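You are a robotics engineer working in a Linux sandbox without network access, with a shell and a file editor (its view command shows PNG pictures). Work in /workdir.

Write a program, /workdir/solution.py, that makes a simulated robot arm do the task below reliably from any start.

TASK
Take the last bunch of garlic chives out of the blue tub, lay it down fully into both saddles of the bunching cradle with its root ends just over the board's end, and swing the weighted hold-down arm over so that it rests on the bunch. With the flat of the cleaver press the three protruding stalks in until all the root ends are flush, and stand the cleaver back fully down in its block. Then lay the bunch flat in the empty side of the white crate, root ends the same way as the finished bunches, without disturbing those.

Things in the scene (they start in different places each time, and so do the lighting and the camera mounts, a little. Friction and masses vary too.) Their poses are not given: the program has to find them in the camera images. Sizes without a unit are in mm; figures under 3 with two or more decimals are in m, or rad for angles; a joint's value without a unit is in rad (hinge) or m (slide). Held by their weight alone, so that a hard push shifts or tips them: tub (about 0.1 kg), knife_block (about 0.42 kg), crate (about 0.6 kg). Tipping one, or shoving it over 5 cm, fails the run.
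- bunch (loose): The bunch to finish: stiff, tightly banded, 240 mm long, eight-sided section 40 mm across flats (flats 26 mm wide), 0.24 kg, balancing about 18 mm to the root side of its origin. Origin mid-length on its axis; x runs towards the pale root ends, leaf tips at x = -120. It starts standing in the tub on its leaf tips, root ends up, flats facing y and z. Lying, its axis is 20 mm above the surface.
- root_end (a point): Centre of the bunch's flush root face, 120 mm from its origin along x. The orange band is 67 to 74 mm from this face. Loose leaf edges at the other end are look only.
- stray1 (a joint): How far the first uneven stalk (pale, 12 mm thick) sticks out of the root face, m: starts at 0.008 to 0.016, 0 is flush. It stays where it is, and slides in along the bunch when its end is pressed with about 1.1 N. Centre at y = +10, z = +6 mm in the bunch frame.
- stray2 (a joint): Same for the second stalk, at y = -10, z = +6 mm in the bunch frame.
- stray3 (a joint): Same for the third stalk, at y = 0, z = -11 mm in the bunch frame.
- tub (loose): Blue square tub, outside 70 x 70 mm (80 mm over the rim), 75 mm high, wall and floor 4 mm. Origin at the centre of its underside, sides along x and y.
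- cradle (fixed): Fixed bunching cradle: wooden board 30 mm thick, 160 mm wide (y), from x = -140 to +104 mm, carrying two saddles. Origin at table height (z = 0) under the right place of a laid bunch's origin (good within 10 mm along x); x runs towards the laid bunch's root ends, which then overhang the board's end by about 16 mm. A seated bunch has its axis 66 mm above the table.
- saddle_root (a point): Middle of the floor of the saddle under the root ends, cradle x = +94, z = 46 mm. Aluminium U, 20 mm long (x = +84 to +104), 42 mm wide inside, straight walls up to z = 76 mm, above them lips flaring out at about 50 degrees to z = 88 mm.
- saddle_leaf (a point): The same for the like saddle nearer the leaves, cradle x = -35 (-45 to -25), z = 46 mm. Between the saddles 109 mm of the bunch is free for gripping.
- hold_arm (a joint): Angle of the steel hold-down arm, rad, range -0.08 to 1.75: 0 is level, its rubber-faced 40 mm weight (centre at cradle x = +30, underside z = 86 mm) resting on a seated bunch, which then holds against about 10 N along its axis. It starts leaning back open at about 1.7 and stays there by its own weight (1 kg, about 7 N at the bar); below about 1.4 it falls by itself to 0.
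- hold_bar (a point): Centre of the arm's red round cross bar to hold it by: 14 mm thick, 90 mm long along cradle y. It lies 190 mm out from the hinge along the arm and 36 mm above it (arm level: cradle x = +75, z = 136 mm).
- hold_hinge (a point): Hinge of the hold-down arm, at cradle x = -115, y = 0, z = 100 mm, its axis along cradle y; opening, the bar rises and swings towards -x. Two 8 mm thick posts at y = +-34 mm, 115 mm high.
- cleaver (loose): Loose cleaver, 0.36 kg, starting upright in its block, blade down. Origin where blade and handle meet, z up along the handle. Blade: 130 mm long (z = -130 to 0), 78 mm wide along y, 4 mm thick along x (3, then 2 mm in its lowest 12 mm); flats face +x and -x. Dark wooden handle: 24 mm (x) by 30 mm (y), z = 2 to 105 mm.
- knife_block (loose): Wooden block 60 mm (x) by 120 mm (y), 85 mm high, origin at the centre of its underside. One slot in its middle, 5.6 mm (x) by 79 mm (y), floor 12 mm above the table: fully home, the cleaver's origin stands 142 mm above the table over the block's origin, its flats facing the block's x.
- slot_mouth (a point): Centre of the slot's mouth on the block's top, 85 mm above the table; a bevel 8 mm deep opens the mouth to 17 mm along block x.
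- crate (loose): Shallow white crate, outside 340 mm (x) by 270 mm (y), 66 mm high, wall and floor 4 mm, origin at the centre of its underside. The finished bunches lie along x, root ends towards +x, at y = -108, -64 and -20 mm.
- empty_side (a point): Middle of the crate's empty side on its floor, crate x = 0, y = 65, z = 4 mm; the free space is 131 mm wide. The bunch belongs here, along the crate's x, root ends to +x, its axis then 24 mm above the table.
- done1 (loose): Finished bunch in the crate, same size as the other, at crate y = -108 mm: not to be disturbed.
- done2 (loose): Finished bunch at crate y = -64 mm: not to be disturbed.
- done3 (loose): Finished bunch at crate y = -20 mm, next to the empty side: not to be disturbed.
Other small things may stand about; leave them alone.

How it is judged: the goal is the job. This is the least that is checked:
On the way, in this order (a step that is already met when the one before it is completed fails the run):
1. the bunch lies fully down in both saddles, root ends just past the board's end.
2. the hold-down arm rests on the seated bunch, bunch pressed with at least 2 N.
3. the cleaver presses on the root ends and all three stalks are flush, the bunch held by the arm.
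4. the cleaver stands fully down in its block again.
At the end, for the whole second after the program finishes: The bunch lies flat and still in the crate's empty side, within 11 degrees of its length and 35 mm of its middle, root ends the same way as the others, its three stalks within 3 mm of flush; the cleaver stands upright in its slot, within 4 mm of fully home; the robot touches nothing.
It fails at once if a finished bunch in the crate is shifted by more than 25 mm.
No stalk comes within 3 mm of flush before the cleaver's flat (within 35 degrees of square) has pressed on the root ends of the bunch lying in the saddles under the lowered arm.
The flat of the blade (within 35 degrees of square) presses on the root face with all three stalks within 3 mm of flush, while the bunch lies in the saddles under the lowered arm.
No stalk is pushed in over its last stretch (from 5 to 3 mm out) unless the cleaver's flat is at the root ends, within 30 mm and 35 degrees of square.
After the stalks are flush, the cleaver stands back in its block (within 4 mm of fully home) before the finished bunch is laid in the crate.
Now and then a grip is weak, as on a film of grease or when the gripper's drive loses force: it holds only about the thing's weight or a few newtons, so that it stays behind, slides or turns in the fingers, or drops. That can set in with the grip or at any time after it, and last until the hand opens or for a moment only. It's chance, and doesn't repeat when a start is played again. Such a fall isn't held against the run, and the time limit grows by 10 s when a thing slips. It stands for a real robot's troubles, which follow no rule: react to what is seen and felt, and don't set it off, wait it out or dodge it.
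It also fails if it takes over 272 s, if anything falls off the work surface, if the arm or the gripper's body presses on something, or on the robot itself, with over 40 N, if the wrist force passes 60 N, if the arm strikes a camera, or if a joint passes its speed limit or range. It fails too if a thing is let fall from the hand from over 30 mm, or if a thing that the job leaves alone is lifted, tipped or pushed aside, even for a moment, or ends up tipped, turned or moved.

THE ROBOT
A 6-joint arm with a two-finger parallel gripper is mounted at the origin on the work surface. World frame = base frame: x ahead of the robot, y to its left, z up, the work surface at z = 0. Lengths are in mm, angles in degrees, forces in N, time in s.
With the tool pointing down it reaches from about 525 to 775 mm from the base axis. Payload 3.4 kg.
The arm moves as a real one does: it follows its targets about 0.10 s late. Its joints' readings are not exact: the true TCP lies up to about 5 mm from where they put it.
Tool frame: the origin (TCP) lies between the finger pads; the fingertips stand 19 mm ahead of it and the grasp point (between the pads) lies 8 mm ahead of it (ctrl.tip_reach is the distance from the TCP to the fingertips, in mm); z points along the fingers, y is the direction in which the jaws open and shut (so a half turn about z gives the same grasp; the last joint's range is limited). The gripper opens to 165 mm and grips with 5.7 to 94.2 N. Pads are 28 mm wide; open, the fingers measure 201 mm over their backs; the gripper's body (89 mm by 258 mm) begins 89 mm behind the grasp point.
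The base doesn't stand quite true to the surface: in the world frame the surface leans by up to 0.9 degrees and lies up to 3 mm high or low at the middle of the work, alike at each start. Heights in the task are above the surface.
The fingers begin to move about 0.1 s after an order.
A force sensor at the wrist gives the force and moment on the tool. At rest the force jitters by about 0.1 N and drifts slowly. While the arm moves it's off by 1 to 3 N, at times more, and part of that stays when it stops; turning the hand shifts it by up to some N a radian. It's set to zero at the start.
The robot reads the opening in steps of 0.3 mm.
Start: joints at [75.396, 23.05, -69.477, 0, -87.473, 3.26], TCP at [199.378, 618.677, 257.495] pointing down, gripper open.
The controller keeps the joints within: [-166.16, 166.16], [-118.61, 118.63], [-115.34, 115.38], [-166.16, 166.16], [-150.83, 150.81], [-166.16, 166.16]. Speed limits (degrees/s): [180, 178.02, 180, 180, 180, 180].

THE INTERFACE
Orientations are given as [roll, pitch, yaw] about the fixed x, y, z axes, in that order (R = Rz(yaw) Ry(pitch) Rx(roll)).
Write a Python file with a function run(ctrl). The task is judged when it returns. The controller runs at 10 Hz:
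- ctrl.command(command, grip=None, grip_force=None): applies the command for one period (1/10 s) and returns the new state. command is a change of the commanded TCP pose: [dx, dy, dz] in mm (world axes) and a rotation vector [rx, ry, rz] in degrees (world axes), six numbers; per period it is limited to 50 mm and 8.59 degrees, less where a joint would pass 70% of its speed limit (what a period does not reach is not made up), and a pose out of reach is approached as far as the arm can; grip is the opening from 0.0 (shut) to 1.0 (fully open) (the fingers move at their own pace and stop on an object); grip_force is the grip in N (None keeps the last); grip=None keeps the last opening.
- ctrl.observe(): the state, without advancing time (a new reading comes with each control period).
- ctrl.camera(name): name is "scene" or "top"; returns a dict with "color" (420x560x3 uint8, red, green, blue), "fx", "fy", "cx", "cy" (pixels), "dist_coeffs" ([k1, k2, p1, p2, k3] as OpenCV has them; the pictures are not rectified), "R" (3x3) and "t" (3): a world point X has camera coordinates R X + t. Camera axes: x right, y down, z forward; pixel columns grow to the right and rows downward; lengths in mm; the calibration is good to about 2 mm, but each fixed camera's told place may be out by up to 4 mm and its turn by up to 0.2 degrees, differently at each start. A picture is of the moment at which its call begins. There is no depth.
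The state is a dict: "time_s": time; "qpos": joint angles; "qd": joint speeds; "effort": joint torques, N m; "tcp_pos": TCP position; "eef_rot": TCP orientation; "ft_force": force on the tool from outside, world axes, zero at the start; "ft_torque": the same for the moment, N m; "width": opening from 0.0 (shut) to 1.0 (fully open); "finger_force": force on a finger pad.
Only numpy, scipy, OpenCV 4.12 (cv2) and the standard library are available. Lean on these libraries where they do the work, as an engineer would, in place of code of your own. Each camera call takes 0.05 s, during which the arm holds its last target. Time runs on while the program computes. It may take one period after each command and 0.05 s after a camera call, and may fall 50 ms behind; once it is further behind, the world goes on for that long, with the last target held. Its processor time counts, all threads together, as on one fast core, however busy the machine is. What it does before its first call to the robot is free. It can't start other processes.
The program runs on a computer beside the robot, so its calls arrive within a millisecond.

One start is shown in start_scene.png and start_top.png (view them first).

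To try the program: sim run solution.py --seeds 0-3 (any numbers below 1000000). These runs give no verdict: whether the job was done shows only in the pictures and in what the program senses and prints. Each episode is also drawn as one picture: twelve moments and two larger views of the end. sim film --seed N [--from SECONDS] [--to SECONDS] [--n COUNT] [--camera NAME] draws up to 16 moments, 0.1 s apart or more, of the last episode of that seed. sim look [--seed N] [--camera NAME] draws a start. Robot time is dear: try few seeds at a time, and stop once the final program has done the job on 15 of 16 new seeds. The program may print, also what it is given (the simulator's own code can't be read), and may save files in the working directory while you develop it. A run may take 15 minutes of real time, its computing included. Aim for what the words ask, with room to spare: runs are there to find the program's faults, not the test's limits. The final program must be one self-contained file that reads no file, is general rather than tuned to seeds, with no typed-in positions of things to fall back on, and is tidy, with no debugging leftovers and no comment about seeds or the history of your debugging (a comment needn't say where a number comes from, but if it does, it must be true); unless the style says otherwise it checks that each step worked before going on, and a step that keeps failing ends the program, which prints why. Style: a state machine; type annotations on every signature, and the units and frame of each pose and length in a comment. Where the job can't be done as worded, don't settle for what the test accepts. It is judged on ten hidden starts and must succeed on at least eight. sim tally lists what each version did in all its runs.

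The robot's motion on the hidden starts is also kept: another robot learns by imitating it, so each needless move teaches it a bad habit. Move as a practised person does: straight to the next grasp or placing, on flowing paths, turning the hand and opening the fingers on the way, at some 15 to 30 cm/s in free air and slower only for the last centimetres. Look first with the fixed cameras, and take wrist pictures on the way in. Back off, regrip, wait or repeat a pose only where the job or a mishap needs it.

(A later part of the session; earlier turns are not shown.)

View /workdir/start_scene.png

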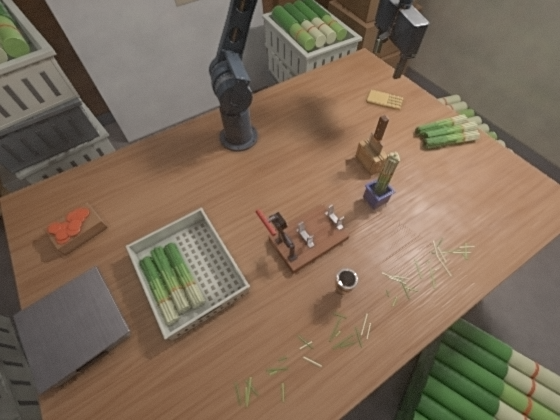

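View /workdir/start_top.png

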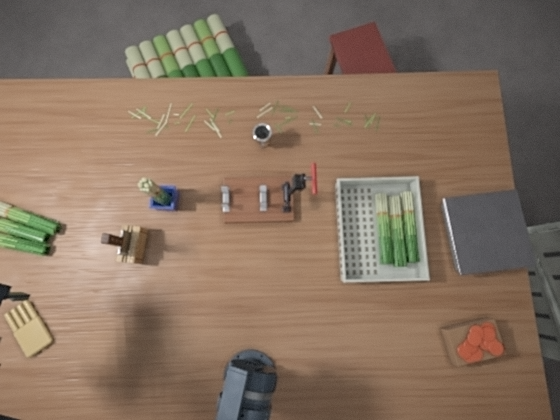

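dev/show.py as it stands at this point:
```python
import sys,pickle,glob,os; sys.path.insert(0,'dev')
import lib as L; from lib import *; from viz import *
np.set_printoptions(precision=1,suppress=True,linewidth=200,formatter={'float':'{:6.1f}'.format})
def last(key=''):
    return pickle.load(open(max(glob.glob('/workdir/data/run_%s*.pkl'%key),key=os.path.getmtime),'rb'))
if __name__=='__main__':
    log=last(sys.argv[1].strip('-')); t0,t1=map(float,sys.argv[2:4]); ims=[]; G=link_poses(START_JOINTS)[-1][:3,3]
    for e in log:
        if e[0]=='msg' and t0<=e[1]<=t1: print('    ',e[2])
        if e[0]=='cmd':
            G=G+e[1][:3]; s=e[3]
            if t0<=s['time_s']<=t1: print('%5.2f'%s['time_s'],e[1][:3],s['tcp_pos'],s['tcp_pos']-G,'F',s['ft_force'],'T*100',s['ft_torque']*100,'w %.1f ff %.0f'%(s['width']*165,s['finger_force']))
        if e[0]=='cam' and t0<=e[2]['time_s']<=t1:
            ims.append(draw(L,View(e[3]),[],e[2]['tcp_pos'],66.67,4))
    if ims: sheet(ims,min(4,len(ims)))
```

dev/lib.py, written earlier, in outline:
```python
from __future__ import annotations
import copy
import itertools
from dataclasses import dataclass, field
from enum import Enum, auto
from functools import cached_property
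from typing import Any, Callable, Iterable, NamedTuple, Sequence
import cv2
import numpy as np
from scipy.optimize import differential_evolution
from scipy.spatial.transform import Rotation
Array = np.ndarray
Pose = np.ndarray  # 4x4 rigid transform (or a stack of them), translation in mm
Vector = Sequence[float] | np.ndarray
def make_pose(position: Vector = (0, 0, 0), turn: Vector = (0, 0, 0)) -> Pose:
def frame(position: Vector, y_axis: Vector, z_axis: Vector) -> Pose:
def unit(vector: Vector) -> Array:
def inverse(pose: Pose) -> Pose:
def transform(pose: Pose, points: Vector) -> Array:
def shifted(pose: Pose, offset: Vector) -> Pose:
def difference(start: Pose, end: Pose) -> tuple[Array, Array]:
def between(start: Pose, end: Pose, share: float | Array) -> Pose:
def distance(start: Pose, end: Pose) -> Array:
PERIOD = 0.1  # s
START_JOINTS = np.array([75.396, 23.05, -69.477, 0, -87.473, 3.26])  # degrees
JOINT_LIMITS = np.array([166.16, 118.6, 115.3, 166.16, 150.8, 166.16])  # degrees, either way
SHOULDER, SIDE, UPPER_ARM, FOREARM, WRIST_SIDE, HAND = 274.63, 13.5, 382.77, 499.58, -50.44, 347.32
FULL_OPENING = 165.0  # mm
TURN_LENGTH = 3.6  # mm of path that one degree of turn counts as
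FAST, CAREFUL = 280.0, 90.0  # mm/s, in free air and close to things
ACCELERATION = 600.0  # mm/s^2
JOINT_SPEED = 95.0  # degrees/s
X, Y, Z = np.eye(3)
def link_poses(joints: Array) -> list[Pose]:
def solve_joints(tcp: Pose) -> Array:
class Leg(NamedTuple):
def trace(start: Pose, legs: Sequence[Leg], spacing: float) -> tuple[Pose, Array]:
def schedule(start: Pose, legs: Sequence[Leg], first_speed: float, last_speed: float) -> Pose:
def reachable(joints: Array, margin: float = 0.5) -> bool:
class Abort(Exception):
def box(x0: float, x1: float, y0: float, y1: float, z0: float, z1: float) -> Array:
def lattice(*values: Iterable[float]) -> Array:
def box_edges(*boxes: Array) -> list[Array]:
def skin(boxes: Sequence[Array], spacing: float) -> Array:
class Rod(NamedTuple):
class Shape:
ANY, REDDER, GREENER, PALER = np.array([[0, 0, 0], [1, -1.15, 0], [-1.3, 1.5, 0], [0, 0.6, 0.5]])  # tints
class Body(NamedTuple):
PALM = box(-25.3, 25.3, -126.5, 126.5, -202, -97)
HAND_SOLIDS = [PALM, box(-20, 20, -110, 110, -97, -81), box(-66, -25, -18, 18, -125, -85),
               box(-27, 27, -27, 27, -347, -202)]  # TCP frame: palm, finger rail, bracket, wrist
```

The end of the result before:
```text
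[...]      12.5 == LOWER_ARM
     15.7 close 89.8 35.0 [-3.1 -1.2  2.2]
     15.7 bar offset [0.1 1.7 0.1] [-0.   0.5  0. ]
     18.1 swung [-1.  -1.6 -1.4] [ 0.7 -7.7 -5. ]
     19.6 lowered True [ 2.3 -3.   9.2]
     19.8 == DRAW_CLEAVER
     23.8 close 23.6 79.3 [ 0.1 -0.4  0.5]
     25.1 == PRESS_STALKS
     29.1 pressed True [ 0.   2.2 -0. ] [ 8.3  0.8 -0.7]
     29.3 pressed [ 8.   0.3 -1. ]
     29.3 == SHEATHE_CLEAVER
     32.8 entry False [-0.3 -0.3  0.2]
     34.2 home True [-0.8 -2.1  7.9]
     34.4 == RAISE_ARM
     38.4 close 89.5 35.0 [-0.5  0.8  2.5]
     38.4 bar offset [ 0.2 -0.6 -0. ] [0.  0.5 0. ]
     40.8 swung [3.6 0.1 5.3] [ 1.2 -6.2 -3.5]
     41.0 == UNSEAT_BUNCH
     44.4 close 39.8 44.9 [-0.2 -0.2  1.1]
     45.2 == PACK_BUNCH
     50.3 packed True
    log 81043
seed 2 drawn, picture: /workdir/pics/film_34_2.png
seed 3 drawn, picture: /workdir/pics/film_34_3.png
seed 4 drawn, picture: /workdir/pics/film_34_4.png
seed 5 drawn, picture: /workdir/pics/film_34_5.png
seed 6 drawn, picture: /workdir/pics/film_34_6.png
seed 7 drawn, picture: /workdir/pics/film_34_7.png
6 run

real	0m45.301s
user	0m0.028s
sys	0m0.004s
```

```bash
cd /workdir; python3 dev/show.py 83227 2 4 | cut -c1-150; sim film --seed 5 --from 2.4 --to 3.5 --n 6; python3 dev/show.py 75381 5.2 13 | cut -c1-150; cp pics/za.png pics/zb.png; python3 dev/show.py 100120 6.6 13 | cut -c1-150
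```

View /workdir/pics/film_34_5.png

View /workdir/pics/zb.png

View /workdir/pics/za.png

```text
 2.08 [   1.9   -2.1    7.7] [ 199.0  617.5  258.8] [  -2.6    1.4   -9.3] F [   0.4   -0.1   -0.8] T*100 [   1.1   -1.2    0.1] w 148.8 ff 0
 2.17 [   5.1   -5.5   10.9] [ 198.9  615.3  268.9] [  -7.9    4.7  -10.0] F [  -0.1    0.1   -0.3] T*100 [   3.1    5.4   -0.9] w 123.8 ff 0
 2.27 [   8.5   -9.2   12.8] [ 202.9  610.6  281.2] [ -12.4    9.2  -10.6] F [  -0.8    0.3   -0.4] T*100 [   7.4    5.7   -0.2] w 97.7 ff 0
 2.38 [  11.9  -12.8   13.9] [ 211.2  601.5  294.0] [ -16.0   12.9  -11.6] F [  -1.2    0.6    0.4] T*100 [  14.7    5.2   -2.1] w 82.4 ff 0
 2.48 [  13.4  -14.4   13.0] [ 222.9  589.2  307.6] [ -17.6   15.0  -11.0] F [  -0.3   -0.2   -0.0] T*100 [  22.6    2.0   -4.1] w 80.2 ff 0
 2.58 [  13.8  -14.9   11.4] [ 236.5  575.3  320.4] [ -18.0   15.9   -9.6] F [   0.6    0.3    0.1] T*100 [  31.9    1.6   -4.5] w 80.2 ff 0
 2.67 [  14.2  -15.2    9.9] [ 250.6  560.6  331.6] [ -18.1   16.5   -8.3] F [   0.6    2.1    0.4] T*100 [  42.6    2.1   -6.7] w 79.9 ff 0
 2.77 [  14.5  -15.5    8.6] [ 265.0  545.5  341.4] [ -18.1   16.9   -7.1] F [   0.7    1.4   -1.0] T*100 [  55.3   -2.0   -7.4] w 79.9 ff 0
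 2.88 [  14.7  -15.8    7.0] [ 279.7  530.1  349.9] [ -18.1   17.2   -5.6] F [  -0.5    2.2   -1.3] T*100 [  65.5   -3.4   -9.1] w 79.9 ff 0
 2.98 [  14.9  -16.0    5.4] [ 294.6  514.4  356.8] [ -18.1   17.6   -4.1] F [   0.8    1.8   -1.4] T*100 [  76.4   -7.2   -8.9] w 79.9 ff 0
 3.08 [  15.1  -16.2    3.4] [ 309.8  498.5  362.1] [ -18.1   17.8   -2.3] F [  -0.2    3.3   -2.5] T*100 [  88.0  -10.8  -12.2] w 79.9 ff 0
 3.17 [  15.2  -16.3    1.2] [ 325.2  482.4  365.4] [ -18.0   18.0   -0.2] F [   0.7    1.5   -1.4] T*100 [  96.3  -16.4  -11.1] w 79.9 ff 0
 3.27 [  15.2  -16.2   -1.7] [ 340.6  466.3  366.3] [ -17.7   18.1    2.5] F [  -0.7    3.9   -1.2] T*100 [ 104.3  -21.9  -12.9] w 79.9 ff 0
 3.38 [  14.9  -15.9   -5.3] [ 356.0  450.2  364.4] [ -17.3   18.0    5.8] F [   0.4    4.2   -2.6] T*100 [ 111.4  -29.1  -11.8] w 79.9 ff 0
 3.48 [  14.2  -15.1   -9.6] [ 371.5  434.9  358.3] [ -16.0   17.8    9.4] F [   1.3   23.0  -65.3] T*100 [ 226.8 -616.2 -136.5] w 79.9 ff 0
picture: /workdir/pics/part_1_5.png
 5.22 [   0.1   -0.1   -2.3] [ 428.6  376.3  148.8] [  -0.1   -0.0    2.0] F [  -0.6   -1.0   -1.6] T*100 [ 110.0   23.8    0.9] w 79.9 ff 0
 5.33 [   0.0    0.0    0.0] [ 428.8  376.3  147.1] [   0.0   -0.0    0.3] F [  -0.4   -0.5   -1.6] T*100 [ 110.2   23.1    0.8] w 79.9 ff 0
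 5.42 [   0.0    0.0    0.0] [ 428.8  376.3  146.8] [   0.0   -0.0    0.1] F [  -0.6   -0.3   -1.3] T*100 [ 108.4   23.6    0.2] w 63.7 ff 0
 5.53 [   0.0    0.0    0.0] [ 428.8  376.4  146.8] [   0.1    0.1   -0.0] F [  11.9    4.9    0.3] T*100 [ 104.7   12.8  148.3] w 39.8 ff 47
 5.62 [   0.1    0.0    0.0] [ 428.7  376.4  146.7] [  -0.1    0.1   -0.1] F [  -0.8   -0.6   -0.3] T*100 [  82.3   20.6   -8.2] w 39.8 ff 45
     close 39.8 45.0 [-0.2  0.4  1.3]
 5.72 [  -0.0    0.0    3.2] [ 428.7  376.4  146.8] [  -0.0    0.1   -3.2] F [  -0.7   -0.9   -0.1] T*100 [  80.2   21.6   -9.5] w 39.8 ff 45
 5.83 [  -0.1    0.0    7.7] [ 428.8  376.4  146.8] [   0.1    0.0  -10.9] F [   0.9   -0.1   -0.2] T*100 [  86.5  -17.6   24.2] w 39.8 ff 45
 5.92 [  -0.1    0.0   13.5] [ 428.5  376.4  149.6] [  -0.1   -0.0  -21.5] F [  -0.7    0.6   -6.7] T*100 [ 192.4   35.2    9.3] w 39.8 ff 45
 6.03 [  -0.2    0.1   17.4] [ 426.1  375.0  163.4] [  -2.3   -1.5  -25.1] F [  -1.8   -0.7   -5.9] T*100 [ 179.3   38.4   -5.9] w 39.8 ff 45
 6.12 [  -0.2    0.1   15.4] [ 426.6  374.9  183.4] [  -1.6   -1.6  -20.6] F [  -0.3   -1.8   -4.6] T*100 [ 163.0   32.8    1.2] w 39.8 ff 45
 6.22 [  -0.1    0.0   12.8] [ 427.3  376.0  202.0] [  -0.8   -0.6  -14.7] F [  -1.4   -0.3   -4.0] T*100 [ 158.6   31.9    1.7] w 39.8 ff 45
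     fix top [408.  481.5 255.9] [0.5 0.9] 3.6 95
     fix scene [408.1 481.8 263.7] [ 0.3 -0.8] 3.1 114
     == SEAT_BUNCH
 6.42 [  -0.1    0.1   14.7] [ 427.7  376.8  219.1] [  -0.2    0.2  -12.4] F [  -0.2   -0.4   -6.5] T*100 [ 185.6   37.5    1.9] w 39.8 ff 45
 6.53 [  -0.1   -0.2   20.5] [ 427.5  376.1  231.2] [  -0.4   -0.3  -20.8] F [  -1.6   -0.6   -6.6] T*100 [ 182.9   38.5   -0.8] w 39.8 ff 45
 6.62 [   0.5   -1.8   25.7] [ 428.0  375.6  252.5] [  -0.4    0.9  -25.2] F [  -0.2    0.9   -4.8] T*100 [ 176.7   35.7    1.9] w 39.8 ff 45
 6.72 [   1.6   -4.6   25.6] [ 428.7  374.0  278.7] [  -1.2    4.0  -24.5] F [  -0.0    0.7   -4.8] T*100 [ 168.6   34.3    0.2] w 39.8 ff 45
 6.83 [   2.9   -8.0   21.5] [ 430.4  369.5  304.6] [  -2.5    7.5  -20.2] F [  -1.0    0.2   -4.4] T*100 [ 161.0   32.4   -1.1] w 39.8 ff 45
 6.92 [   3.9  -10.3   16.3] [ 433.2  361.6  326.2] [  -3.5    9.9  -14.9] F [  -0.2   -0.2   -3.5] T*100 [ 157.6   33.1   -3.0] w 39.8 ff 45
 7.03 [   4.5  -11.7   11.0] [ 437.7  352.1  343.9] [  -3.6   12.2   -8.2] F [   1.2   -0.7   -4.0] T*100 [ 160.8   25.6    5.2] w 39.8 ff 45
 7.12 [   4.8  -12.3    7.2] [ 442.1  340.0  358.7] [  -3.9   12.4   -0.6] F [   1.0    0.1   -4.8] T*100 [ 156.4   25.2    3.1] w 39.8 ff 45
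 7.22 [   4.9  -12.6    4.1] [ 446.3  326.1  369.0] [  -4.6   11.0    5.7] F [   0.7   -0.5   -3.2] T*100 [ 145.4   20.7    1.1] w 39.8 ff 45
 7.33 [   4.9  -12.6    1.8] [ 451.4  313.5  373.0] [  -4.5   11.1    7.8] F [  -0.1   -1.2   -3.2] T*100 [ 154.1   20.4    1.6] w 39.8 ff 45
 7.42 [   4.9  -12.6    0.1] [ 456.3  300.7  374.8] [  -4.5   10.9    9.6] F [   0.4    0.2   -3.7] T*100 [ 151.8   17.5    1.0] w 39.8 ff 45
 7.53 [   4.9  -12.5   -1.4] [ 461.3  288.0  374.8] [  -4.4   10.7   11.1] F [   1.4   -0.8   -4.0] T*100 [ 149.6   15.8    0.7] w 39.8 ff 45
 7.62 [   4.9  -12.4   -2.6] [ 466.3  275.4  373.5] [  -4.2   10.5   12.3] F [   0.8   -0.4   -3.4] T*100 [ 148.0   12.5    0.5] w 39.8 ff 45
 7.72 [   4.9  -12.3   -3.5] [ 471.3  262.8  370.9] [  -4.1   10.3   13.2] F [   0.4   -1.8   -3.0] T*100 [ 144.8   11.8    0.8] w 39.8 ff 45
 7.83 [   4.8  -12.2   -4.4] [ 476.3  250.4  367.4] [  -4.0   10.1   14.1] F [  -0.0   -2.1   -2.5] T*100 [ 142.3    9.3    1.4] w 39.8 ff 45
 7.92 [   4.8  -12.1   -5.1] [ 481.2  238.1  363.1] [  -3.8    9.9   14.9] F [  -0.2   -1.0   -1.9] T*100 [ 140.2    7.9    0.7] w 39.8 ff 45
 8.03 [   4.7  -12.0   -5.8] [ 486.1  225.9  357.9] [  -3.7    9.8   15.5] F [  -0.4   -1.1   -2.0] T*100 [ 136.7    6.8    0.1] w 39.8 ff 45
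 8.12 [   4.7  -11.9   -6.4] [ 491.0  213.9  352.2] [  -3.5    9.6   16.2] F [   0.6   -1.9   -1.8] T*100 [ 134.4    5.0    0.3] w 39.8 ff 45
 8.22 [   4.7  -11.8   -7.0] [ 495.8  201.9  345.8] [  -3.3    9.4   16.8] F [  -0.2   -1.3   -2.3] T*100 [ 129.8    3.2    0.9] w 39.8 ff 45
 8.32 [   4.6  -11.7   -7.5] [ 500.6  190.0  338.9] [  -3.2    9.2   17.3] F [   0.6   -1.8   -1.9] T*100 [ 126.9    2.2    0.1] w 39.8 ff 45
 8.43 [   4.6  -11.6   -8.0] [ 505.4  178.3  331.4] [  -3.0    9.0   17.8] F [   0.2   -2.9   -2.0] T*100 [ 124.6    0.9   -0.1] w 39.8 ff 45
 8.53 [   4.6  -11.5   -8.5] [ 510.1  166.6  323.4] [  -2.9    8.8   18.3] F [   0.7   -2.2   -2.3] T*100 [ 119.9    0.3    0.5] w 39.8 ff 45
 8.62 [   4.5  -11.4   -8.9] [ 514.8  155.1  315.0] [  -2.7    8.6   18.8] F [   0.2   -1.9   -1.9] T*100 [ 116.7   -0.4   -0.3] w 39.8 ff 45
 8.72 [   4.5  -11.2   -9.4] [ 519.4  143.6  306.0] [  -2.6    8.5   19.3] F [   0.7   -2.0   -3.0] T*100 [ 113.4   -0.3   -0.8] w 39.8 ff 45
 8.82 [   4.4  -11.1   -9.9] [ 524.0  132.3  296.6] [  -2.4    8.2   19.7] F [  -1.2   -2.0   -2.5] T*100 [ 110.1   -0.7   -0.8] w 39.8 ff 45
 8.93 [   4.4  -11.0  -10.5] [ 528.6  121.1  286.7] [  -2.2    8.1   20.3] F [   0.3   -2.9   -2.0] T*100 [ 106.2   -0.5   -0.2] w 39.8 ff 45
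 9.03 [   4.3  -10.9  -11.0] [ 533.1  110.0  276.2] [  -2.0    7.8   20.8] F [   0.7   -1.9   -2.1] T*100 [ 103.7    0.0   -0.5] w 39.8 ff 45
 9.12 [   4.3  -10.7  -11.6] [ 537.6   99.1  265.2] [  -1.8    7.6   21.4] F [  -0.2   -3.0   -2.6] T*100 [ 100.0    0.3   -0.5] w 39.8 ff 45
 9.22 [   4.2  -10.5  -12.4] [ 542.1   88.3  253.5] [  -1.6    7.4   22.1] F [  -0.9   -2.1   -2.3] T*100 [  95.9    0.8   -1.0] w 39.8 ff 45
 9.32 [   4.1  -10.3  -13.2] [ 546.4   77.7  241.1] [  -1.4    7.1   22.9] F [  -1.7   -3.9   -2.0] T*100 [  93.0    2.0   -1.5] w 39.8 ff 45
 9.43 [   3.8   -9.4  -13.3] [ 550.7   67.4  228.0] [  -0.9    6.2   23.1] F [  -2.2   -2.7   -1.8] T*100 [  89.1    1.7   -1.0] w 39.8 ff 45
 9.53 [   3.2   -8.0  -12.8] [ 554.5   57.9  214.8] [  -0.4    4.7   22.7] F [  -1.5   -3.4   -1.7] T*100 [  87.8    3.0   -2.0] w 39.8 ff 45
 9.62 [   2.7   -6.6  -12.3] [ 557.9   49.9  202.7] [   0.3    3.3   22.9] F [  -1.7   -2.9   -1.8] T*100 [  84.3    4.4   -1.1] w 39.8 ff 45
 9.72 [   2.2   -5.3  -11.6] [ 561.0   43.3  192.3] [   1.3    1.9   24.1] F [  -1.5   -3.0   -2.6] T*100 [  83.0    5.1   -1.3] w 39.8 ff 45
 9.82 [   1.6   -3.8  -10.8] [ 563.7   38.2  183.1] [   2.4    0.7   25.7] F [  -1.7   -3.0   -2.0] T*100 [  78.4    6.8   -2.3] w 39.8 ff 45
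 9.93 [   1.0   -2.4   -9.6] [ 565.7   34.5  173.0] [   3.4   -0.7   25.3] F [  -0.9   -3.0   -1.8] T*100 [  79.0    7.0   -1.3] w 39.8 ff 45
10.03 [   0.5   -1.1   -7.8] [ 566.8   32.9  161.8] [   3.9   -1.1   21.9] F [  -1.7   -2.0   -2.4] T*100 [  76.0    3.0   -0.4] w 39.8 ff 45
10.12 [   0.3   -0.6   -5.2] [ 565.8   32.8  148.9] [   2.7   -0.7   14.3] F [  -2.2   -1.9   -3.2] T*100 [  83.9    7.3   -1.5] w 39.8 ff 45
     fix top [562.2  88.  255.4] [-0.8 -0.3] 4.3 101
     fix scene [561.7  87.8 250.1] [ 1.1 -0.4] 3.7 102
       corrected [565.  -19.5] [0.2 0.9]
10.32 [  -0.1   -0.8   -6.6] [ 563.8   32.7  135.9] [   0.8    0.1    7.8] F [  -2.2   -2.9   -1.8] T*100 [  75.5    6.0   -1.4] w 39.8 ff 45
10.43 [  -0.1   -1.1   -8.7] [ 563.9   32.7  129.3] [   1.1    1.2   10.0] F [  -2.4   -2.8   -2.2] T*100 [  77.5    3.3   -0.8] w 39.8 ff 45
10.53 [  -0.1   -0.9   -7.2] [ 562.9   32.0  119.8] [   0.1    1.4    7.6] F [  -2.1   -2.4   -2.6] T*100 [  79.4    6.4   -1.1] w 39.8 ff 45
10.62 [  -0.1   -0.5   -4.5] [ 561.8   31.3  111.5] [  -0.9    1.2    3.8] F [  -1.9   -3.0   -3.8] T*100 [  81.3    6.1   -1.3] w 39.8 ff 45
10.72 [   0.0   -0.0   -3.0] [ 561.4   31.1  106.4] [  -1.3    0.9    1.8] F [  -1.3   -2.6   -3.3] T*100 [  79.3    5.0   -1.4] w 39.8 ff 45
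10.82 [   0.0   -0.0   -3.0] [ 561.5   31.3  103.4] [  -1.3    1.2    1.7] F [  -2.0   -2.2   -2.3] T*100 [  78.5    5.4   -2.2] w 39.8 ff 45
10.93 [   0.0   -0.0   -3.0] [ 562.1   31.0  100.9] [  -0.7    0.9    2.3] F [  -1.9   -2.5   -2.1] T*100 [  77.2    5.0   -0.8] w 39.8 ff 45
11.03 [   0.0   -0.0   -3.0] [ 562.5   30.7   98.3] [  -0.3    0.6    2.6] F [  -1.9   -2.5   -2.2] T*100 [  78.5    4.8   -0.9] w 39.8 ff 45
11.12 [   0.0   -0.0   -3.0] [ 562.1   30.1   95.8] [  -0.7    0.0    3.1] F [  -5.3    0.3    5.6] T*100 [ -16.0   59.8 -104.9] w 39.8 ff 45
11.22 [  -0.1   -0.0    0.1] [ 562.1   29.9   93.4] [  -0.6   -0.2    0.6] F [  -4.7   -2.2   -0.5] T*100 [  56.5   62.0 -115.8] w 39.8 ff 45
11.32 [  -0.1   -0.0   -3.0] [ 562.1   30.0   91.9] [  -0.5   -0.1    2.1] F [  -4.7   -3.2    0.1] T*100 [  31.9   60.7 -135.9] w 39.8 ff 45
11.43 [  -0.1   -0.0   -3.0] [ 562.1   30.2   89.6] [  -0.4    0.2    2.8] F [  -4.5   -3.1    0.6] T*100 [  27.3   60.1 -144.6] w 39.8 ff 45
11.53 [  -0.1   -0.0   -0.1] [ 562.1   30.5   86.9] [  -0.3    0.4    0.2] F [  -3.8   -2.3    0.5] T*100 [  40.6   42.1 -151.9] w 39.8 ff 45
11.62 [  -0.0   -0.0   -0.1] [ 562.1   30.4   86.3] [  -0.3    0.3   -0.2] F [  -4.9   -0.6    1.0] T*100 [  74.9   64.0 -174.2] w 39.8 ff 45
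11.72 [  -0.1   -0.0   -0.1] [ 562.1   30.3   86.2] [  -0.2    0.3   -0.2] F [  -5.2   -0.1    1.2] T*100 [  86.8   73.0 -182.2] w 39.8 ff 45
11.82 [  -0.1   -0.0   -0.1] [ 562.1   30.3   86.1] [  -0.0    0.3   -0.2] F [  -5.0    0.5    1.1] T*100 [  97.0   68.3 -190.4] w 39.8 ff 45
11.93 [  -0.1   -0.0   -0.1] [ 562.1   30.2   86.0] [   0.1    0.2   -0.2] F [  -4.6    0.9    1.2] T*100 [ 106.4   60.4 -196.5] w 39.8 ff 45
12.03 [  -0.1   -0.0   -0.1] [ 562.1   30.2   85.9] [   0.2    0.2   -0.2] F [  -4.3    1.2    1.2] T*100 [ 113.2   52.2 -201.4] w 39.8 ff 45
12.12 [  -0.1   -0.0   -0.1] [ 562.1   30.1   85.7] [   0.2    0.1   -0.3] F [  -3.8    1.4    1.1] T*100 [ 120.6   42.6 -196.3] w 39.8 ff 45
12.22 [  -0.0   -0.0   -0.1] [ 562.1   30.1   85.7] [   0.3    0.1   -0.2] F [  -3.4    1.9    1.3] T*100 [ 126.6   35.0 -197.1] w 39.8 ff 45
12.32 [   0.0   -0.0   -0.1] [ 562.1   30.1   85.6] [   0.3    0.0   -0.2] F [  -3.0    2.0    1.2] T*100 [ 130.6   28.4 -197.7] w 39.8 ff 45
12.43 [   0.0   -0.0   -0.1] [ 562.1   30.1   85.6] [   0.3    0.0   -0.1] F [  -2.4    2.2    1.0] T*100 [ 143.1   14.0 -192.1] w 39.8 ff 45
12.53 [   0.0   -0.0   -0.1] [ 562.1   30.0   85.6] [   0.2    0.0   -0.0] F [  -1.9    2.8    0.7] T*100 [ 152.5    2.7 -187.2] w 39.8 ff 45
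     seat True [26.   0.8 75.9]
 6.67 [   0.0    0.0    0.0] [ 597.5  244.6  148.8] [  -0.1   -0.1   -0.1] F [  -2.4   -5.1   -3.2] T*100 [-119.4  -24.5   23.6] w 63.7 ff 0
 6.77 [   0.0    0.0    0.0] [ 597.8  245.0  149.3] [   0.2    0.2    0.3] F [ -11.2   -7.6   -1.4] T*100 [-108.4    0.3  139.2] w 39.8 ff 47
 6.87 [   0.2    0.0    0.0] [ 597.9  245.0  149.2] [   0.1    0.2    0.3] F [  -2.5   -4.8   -1.4] T*100 [ -82.1   -2.4   29.5] w 39.8 ff 45
     close 39.8 45.0 [-0.3  0.4  2. ]
 6.97 [  -0.0    0.0    3.2] [ 597.9  245.0  149.3] [   0.1    0.2   -2.8] F [  -2.6   -4.7   -1.1] T*100 [ -80.7   -2.8   28.3] w 39.8 ff 45
 7.07 [  -0.1    0.0    7.7] [ 597.9  245.0  149.3] [   0.3    0.2  -10.5] F [  -1.4   -4.2   -3.8] T*100 [-128.8  -39.4    7.3] w 39.8 ff 45
 7.17 [  -0.1    0.0   13.5] [ 598.6  244.9  153.5] [   1.1    0.0  -19.8] F [  -1.1   -5.2   -8.0] T*100 [-201.6  -40.6   10.3] w 39.8 ff 45
 7.27 [  -0.2    0.1   17.4] [ 596.6  245.4  167.8] [  -0.7    0.4  -22.9] F [  -2.6   -4.4   -7.3] T*100 [-187.3  -31.5   23.7] w 39.8 ff 45
 7.37 [  -0.2    0.1   15.4] [ 596.2  245.7  187.3] [  -1.0    0.7  -18.9] F [  -2.5   -4.8   -5.3] T*100 [-177.9  -32.1   23.9] w 39.8 ff 45
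 7.47 [  -0.1    0.0   12.8] [ 597.3  245.7  206.0] [   0.3    0.7  -12.9] F [  -1.8   -5.7   -5.2] T*100 [-170.9  -31.6   20.1] w 39.8 ff 45
     fix top [609.3 139.5 260.6] [-1.1  1.2] 2.2 86
     fix scene [609.6 139.5 268.3] [ 1.2 -0.7] 2.5 53
     == SEAT_BUNCH
 7.67 [  -0.1    0.1   14.5] [ 597.5  244.9  222.1] [   0.6   -0.2  -11.4] F [  -1.7   -4.7   -8.0] T*100 [-198.7  -35.5   19.4] w 39.8 ff 45
 7.77 [  -0.2   -0.1   15.9] [ 596.4  244.8  232.4] [  -0.4   -0.2  -17.0] F [  -2.3   -5.1   -6.9] T*100 [-192.3  -33.4   24.7] w 39.8 ff 45
 7.87 [  -0.2   -3.2    8.8] [ 596.7  243.6  248.3] [   0.2    1.8   -9.9] F [  -2.6   -4.7   -4.5] T*100 [-164.9  -31.0   22.6] w 39.8 ff 45
 7.97 [  -0.3   -7.0    4.2] [ 597.5  237.8  258.5] [   1.2    3.1   -3.9] F [  -2.4   -6.0   -5.4] T*100 [-167.9  -33.9   21.0] w 39.8 ff 45
 8.07 [  -0.4  -10.1    0.9] [ 597.5  229.0  263.3] [   1.6    4.4   -0.1] F [  -2.7   -6.1   -7.2] T*100 [-173.5  -38.4   24.3] w 39.8 ff 45
 8.17 [  -0.4  -12.7   -1.7] [ 597.0  218.6  268.1] [   1.5    6.7    6.4] F [  -2.3   -5.3   -4.9] T*100 [-155.1  -40.9   26.7] w 39.8 ff 45
 8.27 [  -0.4  -13.1   -3.5] [ 596.8  206.3  268.6] [   1.8    7.5   10.4] F [  -2.2   -6.1   -5.9] T*100 [-146.6  -47.1   27.3] w 39.8 ff 45
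 8.37 [  -0.4  -13.2   -4.7] [ 596.5  193.3  265.3] [   1.9    7.7   11.9] F [  -3.5   -7.4   -4.7] T*100 [-136.1  -52.5   30.7] w 39.8 ff 45
 8.47 [  -0.4  -13.2   -5.6] [ 596.1  180.2  260.5] [   2.0    7.8   12.6] F [  -3.0   -6.9   -5.0] T*100 [-121.8  -55.6   31.7] w 39.8 ff 45
 8.57 [  -0.4  -13.3   -6.3] [ 595.8  167.0  254.9] [   2.0    7.9   13.3] F [  -2.9   -6.6   -4.4] T*100 [-105.8  -57.5   33.2] w 39.8 ff 45
 8.67 [  -0.4  -13.3   -7.0] [ 595.5  153.8  248.5] [   2.1    8.0   13.9] F [  -2.5   -8.3   -3.6] T*100 [ -89.6  -57.1   34.7] w 39.8 ff 45
 8.77 [  -0.4  -13.3   -7.6] [ 594.8  140.5  241.6] [   1.8    8.1   14.7] F [  -3.5   -8.3   -4.0] T*100 [ -75.7  -53.0   37.7] w 39.8 ff 45
 8.87 [  -0.4  -13.3   -8.3] [ 593.8  127.1  236.1] [   1.2    8.0   17.4] F [  -2.9   -9.0   -0.7] T*100 [ -50.9  -40.9   37.8] w 39.8 ff 45
 8.97 [  -0.4  -13.3   -8.9] [ 594.1  114.1  225.0] [   1.9    8.3   15.3] F [  -1.8   -8.4   -3.4] T*100 [ -36.4  -53.6   35.7] w 39.8 ff 45
 9.07 [  -0.4  -13.2   -9.6] [ 593.5  101.1  214.8] [   1.7    8.4   14.6] F [  -2.3   -8.9   -2.2] T*100 [ -20.0  -41.4   37.1] w 39.8 ff 45
 9.17 [  -0.3  -12.1   -9.7] [ 593.2   88.3  205.3] [   1.7    7.8   14.9] F [  -3.0   -9.2   -1.2] T*100 [  -4.6  -32.1   36.5] w 39.8 ff 45
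 9.27 [  -0.3  -10.6   -9.5] [ 592.7   76.6  195.7] [   1.5    6.6   14.8] F [  -2.6   -9.6   -2.7] T*100 [   9.6  -23.2   36.0] w 39.8 ff 45
 9.37 [  -0.2   -9.0   -9.1] [ 592.3   66.2  186.4] [   1.3    5.2   14.6] F [  -1.4   -9.2   -1.7] T*100 [  21.6  -14.1   33.4] w 39.8 ff 45
 9.47 [  -0.2   -7.4   -8.7] [ 591.9   57.2  177.3] [   1.1    3.7   14.2] F [  -2.7   -9.0   -1.2] T*100 [  30.7   -5.1   32.3] w 39.8 ff 45
 9.57 [  -0.1   -5.8   -8.3] [ 591.7   49.8  168.5] [   1.0    2.0   13.8] F [  -2.6   -9.0   -1.4] T*100 [  38.2    1.2   30.1] w 39.8 ff 45
 9.67 [  -0.1   -4.0   -7.8] [ 591.5   44.1  160.2] [   0.9    0.3   13.2] F [  -2.3   -9.2   -1.3] T*100 [  43.2    7.8   28.2] w 39.8 ff 45
 9.77 [  -0.0   -2.2   -7.0] [ 591.4   40.1  152.2] [   0.8   -1.5   12.2] F [  -2.8   -9.9   -0.5] T*100 [  42.1   14.1   27.0] w 39.8 ff 45
 9.87 [   0.0   -0.8   -5.1] [ 591.6   38.7  144.3] [   1.0   -2.0    9.4] F [  -2.6   -8.9   -1.5] T*100 [  50.7   13.3   27.9] w 39.8 ff 45
     fix top [593.   92.7 251.4] [-1.6  0.4] 2.5 100
     fix scene [592.3  93.1 248.3] [ 1.7 -0.7] 3.3 102
       corrected [591.3 -14.9] [0.6 2. ]
10.07 [   0.3   -1.4   -6.6] [ 591.5   39.7  137.7] [   0.6    0.3    9.4] F [  -2.8   -8.8    0.1] T*100 [  51.4   18.4   26.2] w 39.8 ff 45
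10.17 [   0.4   -1.8   -8.7] [ 592.8   39.9  133.2] [   1.5    2.2   13.6] F [  -1.9   -9.1    0.9] T*100 [  44.3   13.8   29.8] w 39.8 ff 45
10.27 [   0.3   -1.5   -7.2] [ 592.5   39.7  123.3] [   0.8    3.5   10.9] F [  -2.3   -9.0   -0.5] T*100 [  50.9   16.1   28.7] w 39.8 ff 45
10.37 [   0.2   -0.9   -4.5] [ 591.6   39.3  113.9] [  -0.3    4.0    6.0] F [  -3.0   -9.0   -1.8] T*100 [  54.6   17.1   27.4] w 39.8 ff 45
10.47 [   0.0   -0.0   -3.0] [ 591.3   39.1  108.2] [  -0.6    3.8    3.2] F [  -2.4   -8.8   -0.9] T*100 [  52.7   15.7   26.8] w 39.8 ff 45
10.57 [   0.0   -0.0   -3.0] [ 591.7   38.2  104.9] [  -0.3    2.9    3.0] F [  -2.3   -9.5   -0.6] T*100 [  51.0   16.1   27.7] w 39.8 ff 45
10.67 [   0.0   -0.0   -3.0] [ 592.0   37.0  102.1] [   0.0    1.8    3.1] F [  -2.4   -9.6   -0.7] T*100 [  50.4   16.2   27.8] w 39.8 ff 45
10.77 [   0.0   -0.0   -3.0] [ 592.1   36.2   99.0] [   0.1    0.9    3.1] F [  -2.8   -9.4   -0.7] T*100 [  48.0   18.4   24.5] w 39.8 ff 45
10.87 [   0.0   -0.0   -3.0] [ 592.1   35.2   97.6] [   0.0    0.0    4.6] F [  -7.5   -5.4   16.4] T*100 [ -59.9  129.6 -111.0] w 39.8 ff 45
10.97 [  -0.3    0.0    0.6] [ 592.2   34.9   95.7] [   0.4   -0.4    2.2] F [  -4.8   -7.9   10.2] T*100 [-103.5   46.6  -86.7] w 39.8 ff 45
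11.07 [  -0.0    0.0    0.3] [ 592.2   34.6   95.3] [   0.4   -0.6    1.6] F [  -4.9   -8.4    9.2] T*100 [-105.0   49.5  -83.7] w 39.8 ff 45
11.17 [  -0.0    0.0    0.2] [ 592.1   34.6   95.3] [   0.4   -0.6    1.4] F [  -4.6   -8.0    9.1] T*100 [ -98.4   44.8  -81.4] w 39.8 ff 45
11.27 [  -0.0    0.0    0.2] [ 592.1   34.6   95.3] [   0.4   -0.6    1.2] F [  -4.7   -8.3    9.1] T*100 [ -98.0   43.4  -81.4] w 39.8 ff 45
11.37 [  -0.0    0.0    0.2] [ 592.2   34.6   95.3] [   0.4   -0.6    1.0] F [  -4.6   -8.1    8.9] T*100 [ -97.9   44.3  -82.4] w 39.8 ff 45
11.47 [  -0.0    0.0    0.2] [ 592.2   34.6   95.3] [   0.4   -0.6    0.8] F [  -4.6   -8.1    9.1] T*100 [ -97.5   44.8  -81.6] w 39.8 ff 45
11.57 [  -0.0    0.0    0.2] [ 592.2   34.6   95.3] [   0.5   -0.6    0.6] F [  -4.6   -8.3    9.1] T*100 [ -98.4   43.1  -81.3] w 39.8 ff 45
11.67 [  -0.0    0.0    0.2] [ 592.1   34.6   95.3] [   0.4   -0.6    0.4] F [  -4.6   -8.1    9.2] T*100 [ -98.1   43.9  -81.0] w 39.8 ff 45
11.77 [  -0.0    0.0    0.2] [ 592.1   34.6   95.3] [   0.4   -0.6    0.2] F [  -4.5   -8.0    9.0] T*100 [ -98.0   43.7  -81.7] w 39.8 ff 45
11.87 [  -0.0    0.0    0.2] [ 592.2   34.6   95.3] [   0.4   -0.6    0.0] F [  -4.6   -8.1    8.9] T*100 [ -97.9   43.6  -81.8] w 39.8 ff 45
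11.97 [  -0.0    0.0    0.2] [ 592.2   34.6   95.3] [   0.4   -0.6   -0.2] F [  -4.8   -8.1    9.1] T*100 [ -97.6   44.6  -81.2] w 39.8 ff 45
12.07 [  -0.0    0.0    0.2] [ 592.1   34.6   95.3] [   0.4   -0.6   -0.4] F [  -4.8   -8.0    9.1] T*100 [ -97.9   44.2  -81.7] w 39.8 ff 45
     seat True [25.4 -0.1 85.4]
```

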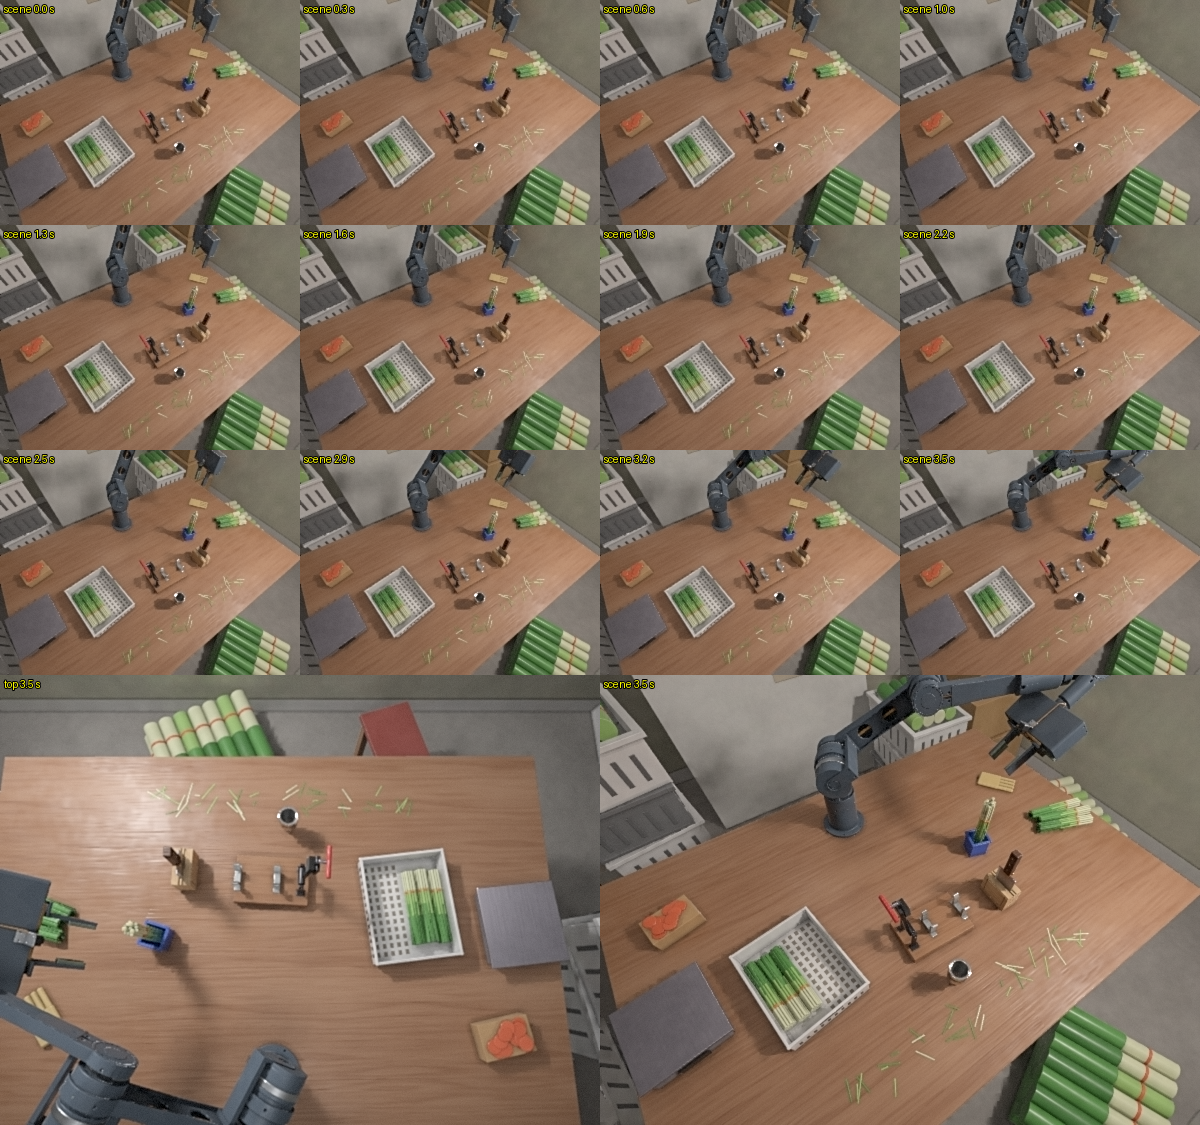

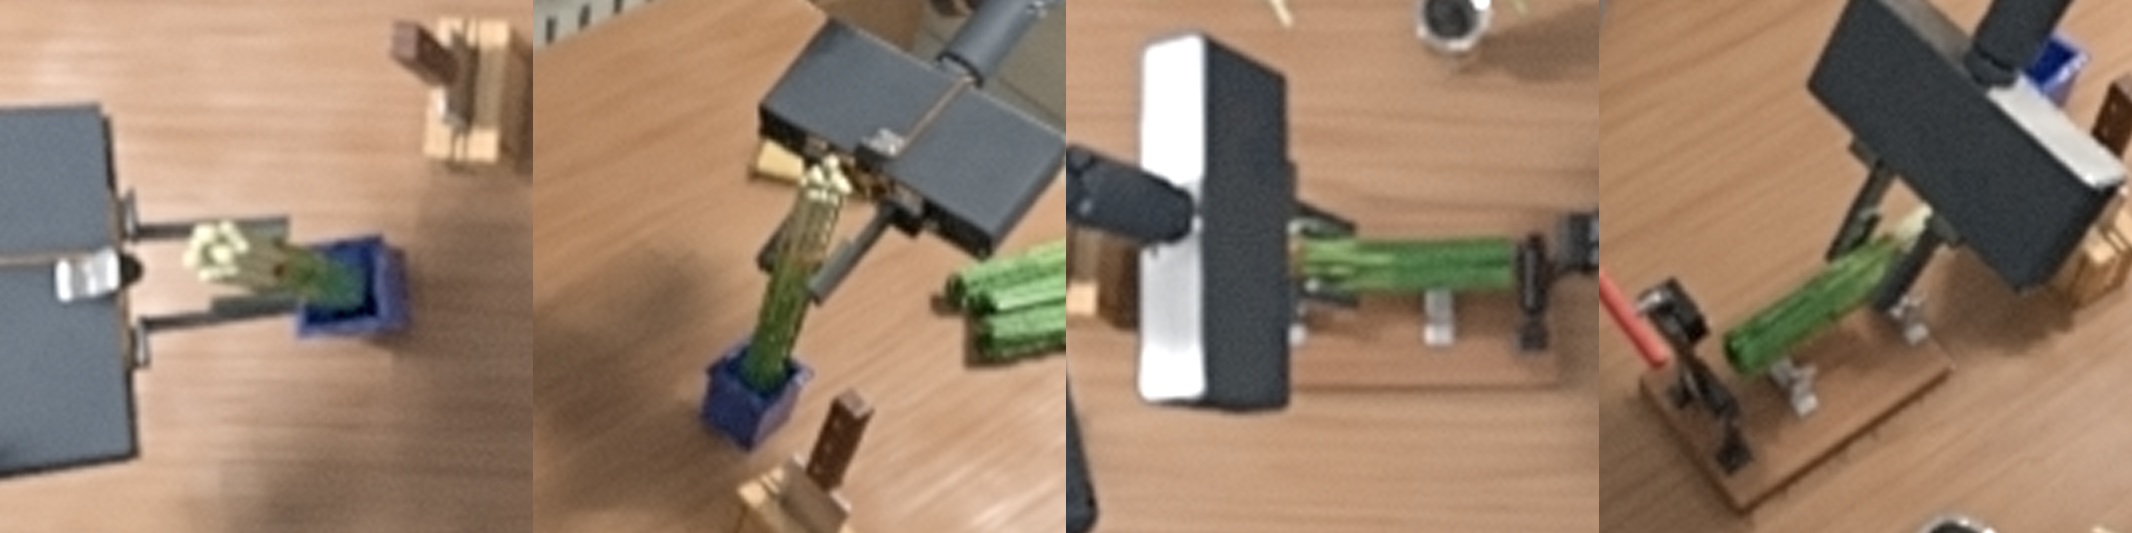

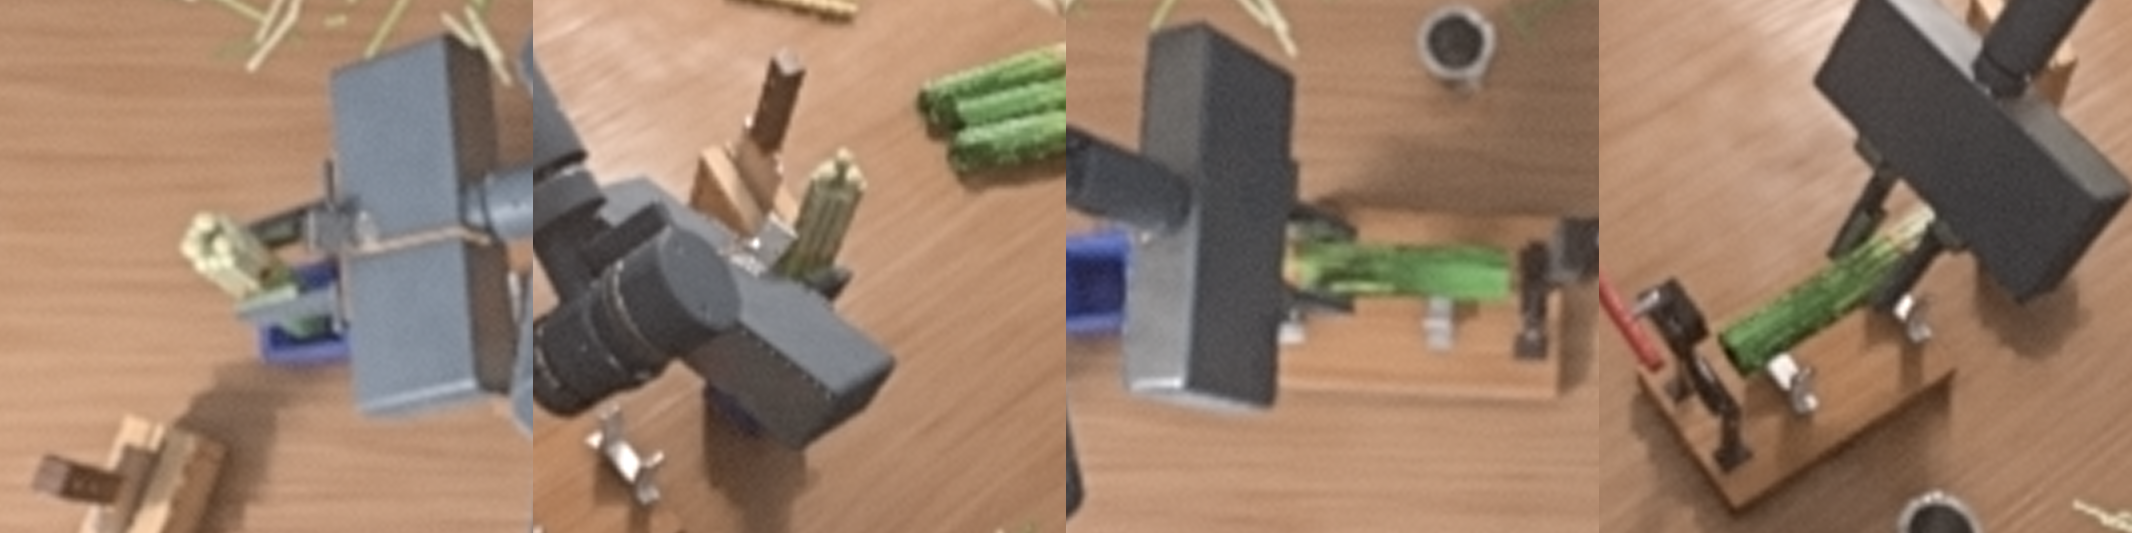

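```bash
cd /workdir; cat > dev/calib.py <<'E'
import sys,pickle,glob; sys.path.insert(0,'dev')
import lib as L; from lib import *
from scipy.optimize import least_squares
from scipy.sparse import lil_matrix
np.set_printoptions(precision=2,suppress=True,linewidth=200)
obs=[];runs={}
for f in sorted(glob.glob('data/run_*.pkl')):
    log=pickle.load(open(f,'rb')); key=f.split('_')[1]
    if key=='83227':
        q=[e[3]['qpos'] for e in log if e[0]=='cmd'][-2:]; print('crash',q)
    for e in [e for e in log if e[0]=='cam'][2:]:
        obs.append((runs.setdefault((key,e[1]),len(runs)),e[1]=='scene',e[2],e[3]))
for n,key in ((0,'89370'),(1,'68751')):
    for (s,a,b),_,_ in pickle.load(open('data/touch%d.pkl'%n,'rb'))[1]:
        obs.append((runs.setdefault((key,'top'),len(runs)),False,s,a)); obs.append((runs.setdefault((key,'scene'),len(runs)),True,s,b))
for s,a,b in pickle.load(open('data/ident.pkl','rb'))[1]:
    obs.append((runs[('89370','top')],False,s,b)); obs.append((runs[('89370','scene')],True,s,a))
D=[]
for r,sc,s,shot in obs:
    v=View(shot); *arm,hand=robot_bodies(s['qpos'],s['width']*165); line=v.outline(hand,arm)
    if len(line.tints)<40: continue
    px=v.project(transform(hand.pose,line.points)); off,st=climb(lambda t,soft:v.contrast(px+t[:,None],line.tints,soft),[4,4],9)
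    P=line.points.reshape(-1,3,3); px=(px+off).reshape(-1,3,2); d=unit(px[:,2]-px[:,0]); n=np.c_[-d[:,1],d[:,0]]
    ts=np.linspace(-1.6,1.6,33); uv=(px[:,None]+ts[None,:,None,None]*n[:,None,None]).reshape(len(P),-1,2).astype(np.float32)
    g=sum(cv2.remap(sl,uv,None,cv2.INTER_CUBIC).reshape(len(P),33,3,3).mean(2)*n[:,i,None,None] for i,sl in enumerate(v.slopes)); g=np.linalg.norm(g,axis=-1)
    k=g.argmax(1); ok=(k>1)&(k<31)&(g.max(1)>10)
    X0=P[:,1]; palm=X0[:,2]<-90; ax=unit(P[:,2]-P[:,0]); eye=transform(inverse(hand.pose),[v.eye])[0]
    sg=np.sign(X0-[0,0,-150])*(np.abs(ax)<.5)*palm[:,None]      # adjacent face normals
    w=unit(eye-X0); sil=(w*sg*(np.abs(sg)>0)<0).any(1); side=unit(np.cross(ax,w)); side*=np.sign((side*sg).sum(1))[:,None]
    rnd=np.where(sil[:,None],side,sg/2**.5)-sg/2**.5; rnd*=palm[:,None]
    fs=np.sign(X0[:,1])*(~palm)*(np.abs(ax[:,1])<.5); outer=np.abs(X0[:,1])>s['width']*82.5+10
    B=np.stack([sg*[1,0,0],sg*[0,1,0],(sg[:,2:]>0)*Z,(sg[:,2:]<0)*Z,rnd,(np.sign(X0[:,0])*(~palm)*(np.abs(ax[:,0])<.5))[:,None]*X,(fs*outer)[:,None]*Y,(fs*~outer)[:,None]*Y,((X0[:,2]>18.9))[:,None]*Z,(sil&palm)[:,None]*side],-1)
    v.slopes=v.soft_slopes=v.rgb=None
    D.append((r,sc,s['qpos'],v,X0[ok],B[ok],n[ok],(px[:,1]+ts[k,None]*n)[ok]))
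print(len(D),'pictures',len(runs)//2,'runs')
Q=np.array([d[2] for d in D]); NR=len(runs)
def res(x,full=True):
    T=link_poses(Q+x[:6])[-1]; C=x[22:].reshape(-1,6); out=[]; CP=make_pose(C[:,:3],C[:,3:])
    for (r,sc,q,v,X0,B,n,m),t in zip(D,T):
        W=transform(CP[r],transform(t,X0+B@x[6:16])-v.eye)+v.eye; I=x[16+3*sc:19+3*sc]; p=v.project(W); p=p+(p-v.centre)*I[0]/100+I[1:]
        out.append(((p-m)*n).sum(1))
    return np.concatenate(out+[(C/[2,2,2,.1,.1,.1]).ravel()*.7,x[:6]/.5,x[16:22]/[.3,.5,.5,.3,.5,.5]*.7]) if full else out
r=least_squares(res,np.zeros(22+6*NR),loss='soft_l1',f_scale=.4,x_scale='jac',max_nfev=25)
print('joints',r.x[:6],'\nshape hx hy z0 z1 rho fw fo fi tip sil',r.x[6:16],'\nintr',r.x[16:22],'\nmad',np.median(np.abs(r.fun)));print(r.x[22:].reshape(-1,6))
E
time python3 dev/calib.py
```

```text
crash [array([  62.95,   52.76,  -27.12,  -21.18, -141.12,  -23.6 ]), array([  61.21,   55.6 ,  -25.46,  -23.82, -143.43,  -26.35])]
162 pictures 7 runs
joints [ 0.33  0.14 -0.01 -0.09  0.14 -0.07] 
shape hx hy z0 z1 rho fw fo fi tip sil [ 0.45 -0.17 -0.05 -0.11  6.24 -0.02 -0.92 -0.35 -1.33 -0.75] 
intr [-0.06  0.11  0.01  0.22 -0.36 -0.68] 
mad 0.34132089501582463
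[[-2.62 -0.42  7.28 -0.06  0.    0.27]
 [ 0.93  1.87 -0.35  0.03 -0.11  0.02]
 [ 1.91 -1.06  2.69  0.08 -0.18  0.23]
 [ 0.75 -2.67 -4.94  0.33  0.07 -0.15]
 [-2.11  1.52 -3.32  0.28 -0.04  0.22]
 [-1.28 -0.89 -2.85  0.13 -0.24 -0.04]
 [ 0.78  0.94 -2.1  -0.1  -0.04  0.11]
 [ 2.76 -0.99 -0.44  0.08 -0.04  0.06]
 [ 7.85 -0.09 -0.06  0.02  0.52 -0.08]
 [ 1.16 -3.4  -0.81  0.32  0.13  0.03]
 [ 3.99 -0.64  0.85 -0.02  0.3   0.23]
 [-0.19 -0.97 -0.17  0.07 -0.06 -0.09]
 [ 0.18 -1.88  1.28  0.19 -0.21  0.03]
 [-1.37 -0.43  1.35  0.05  0.02 -0.08]]

real	0m10.517s
user	0m17.073s
sys	0m0.496s
```

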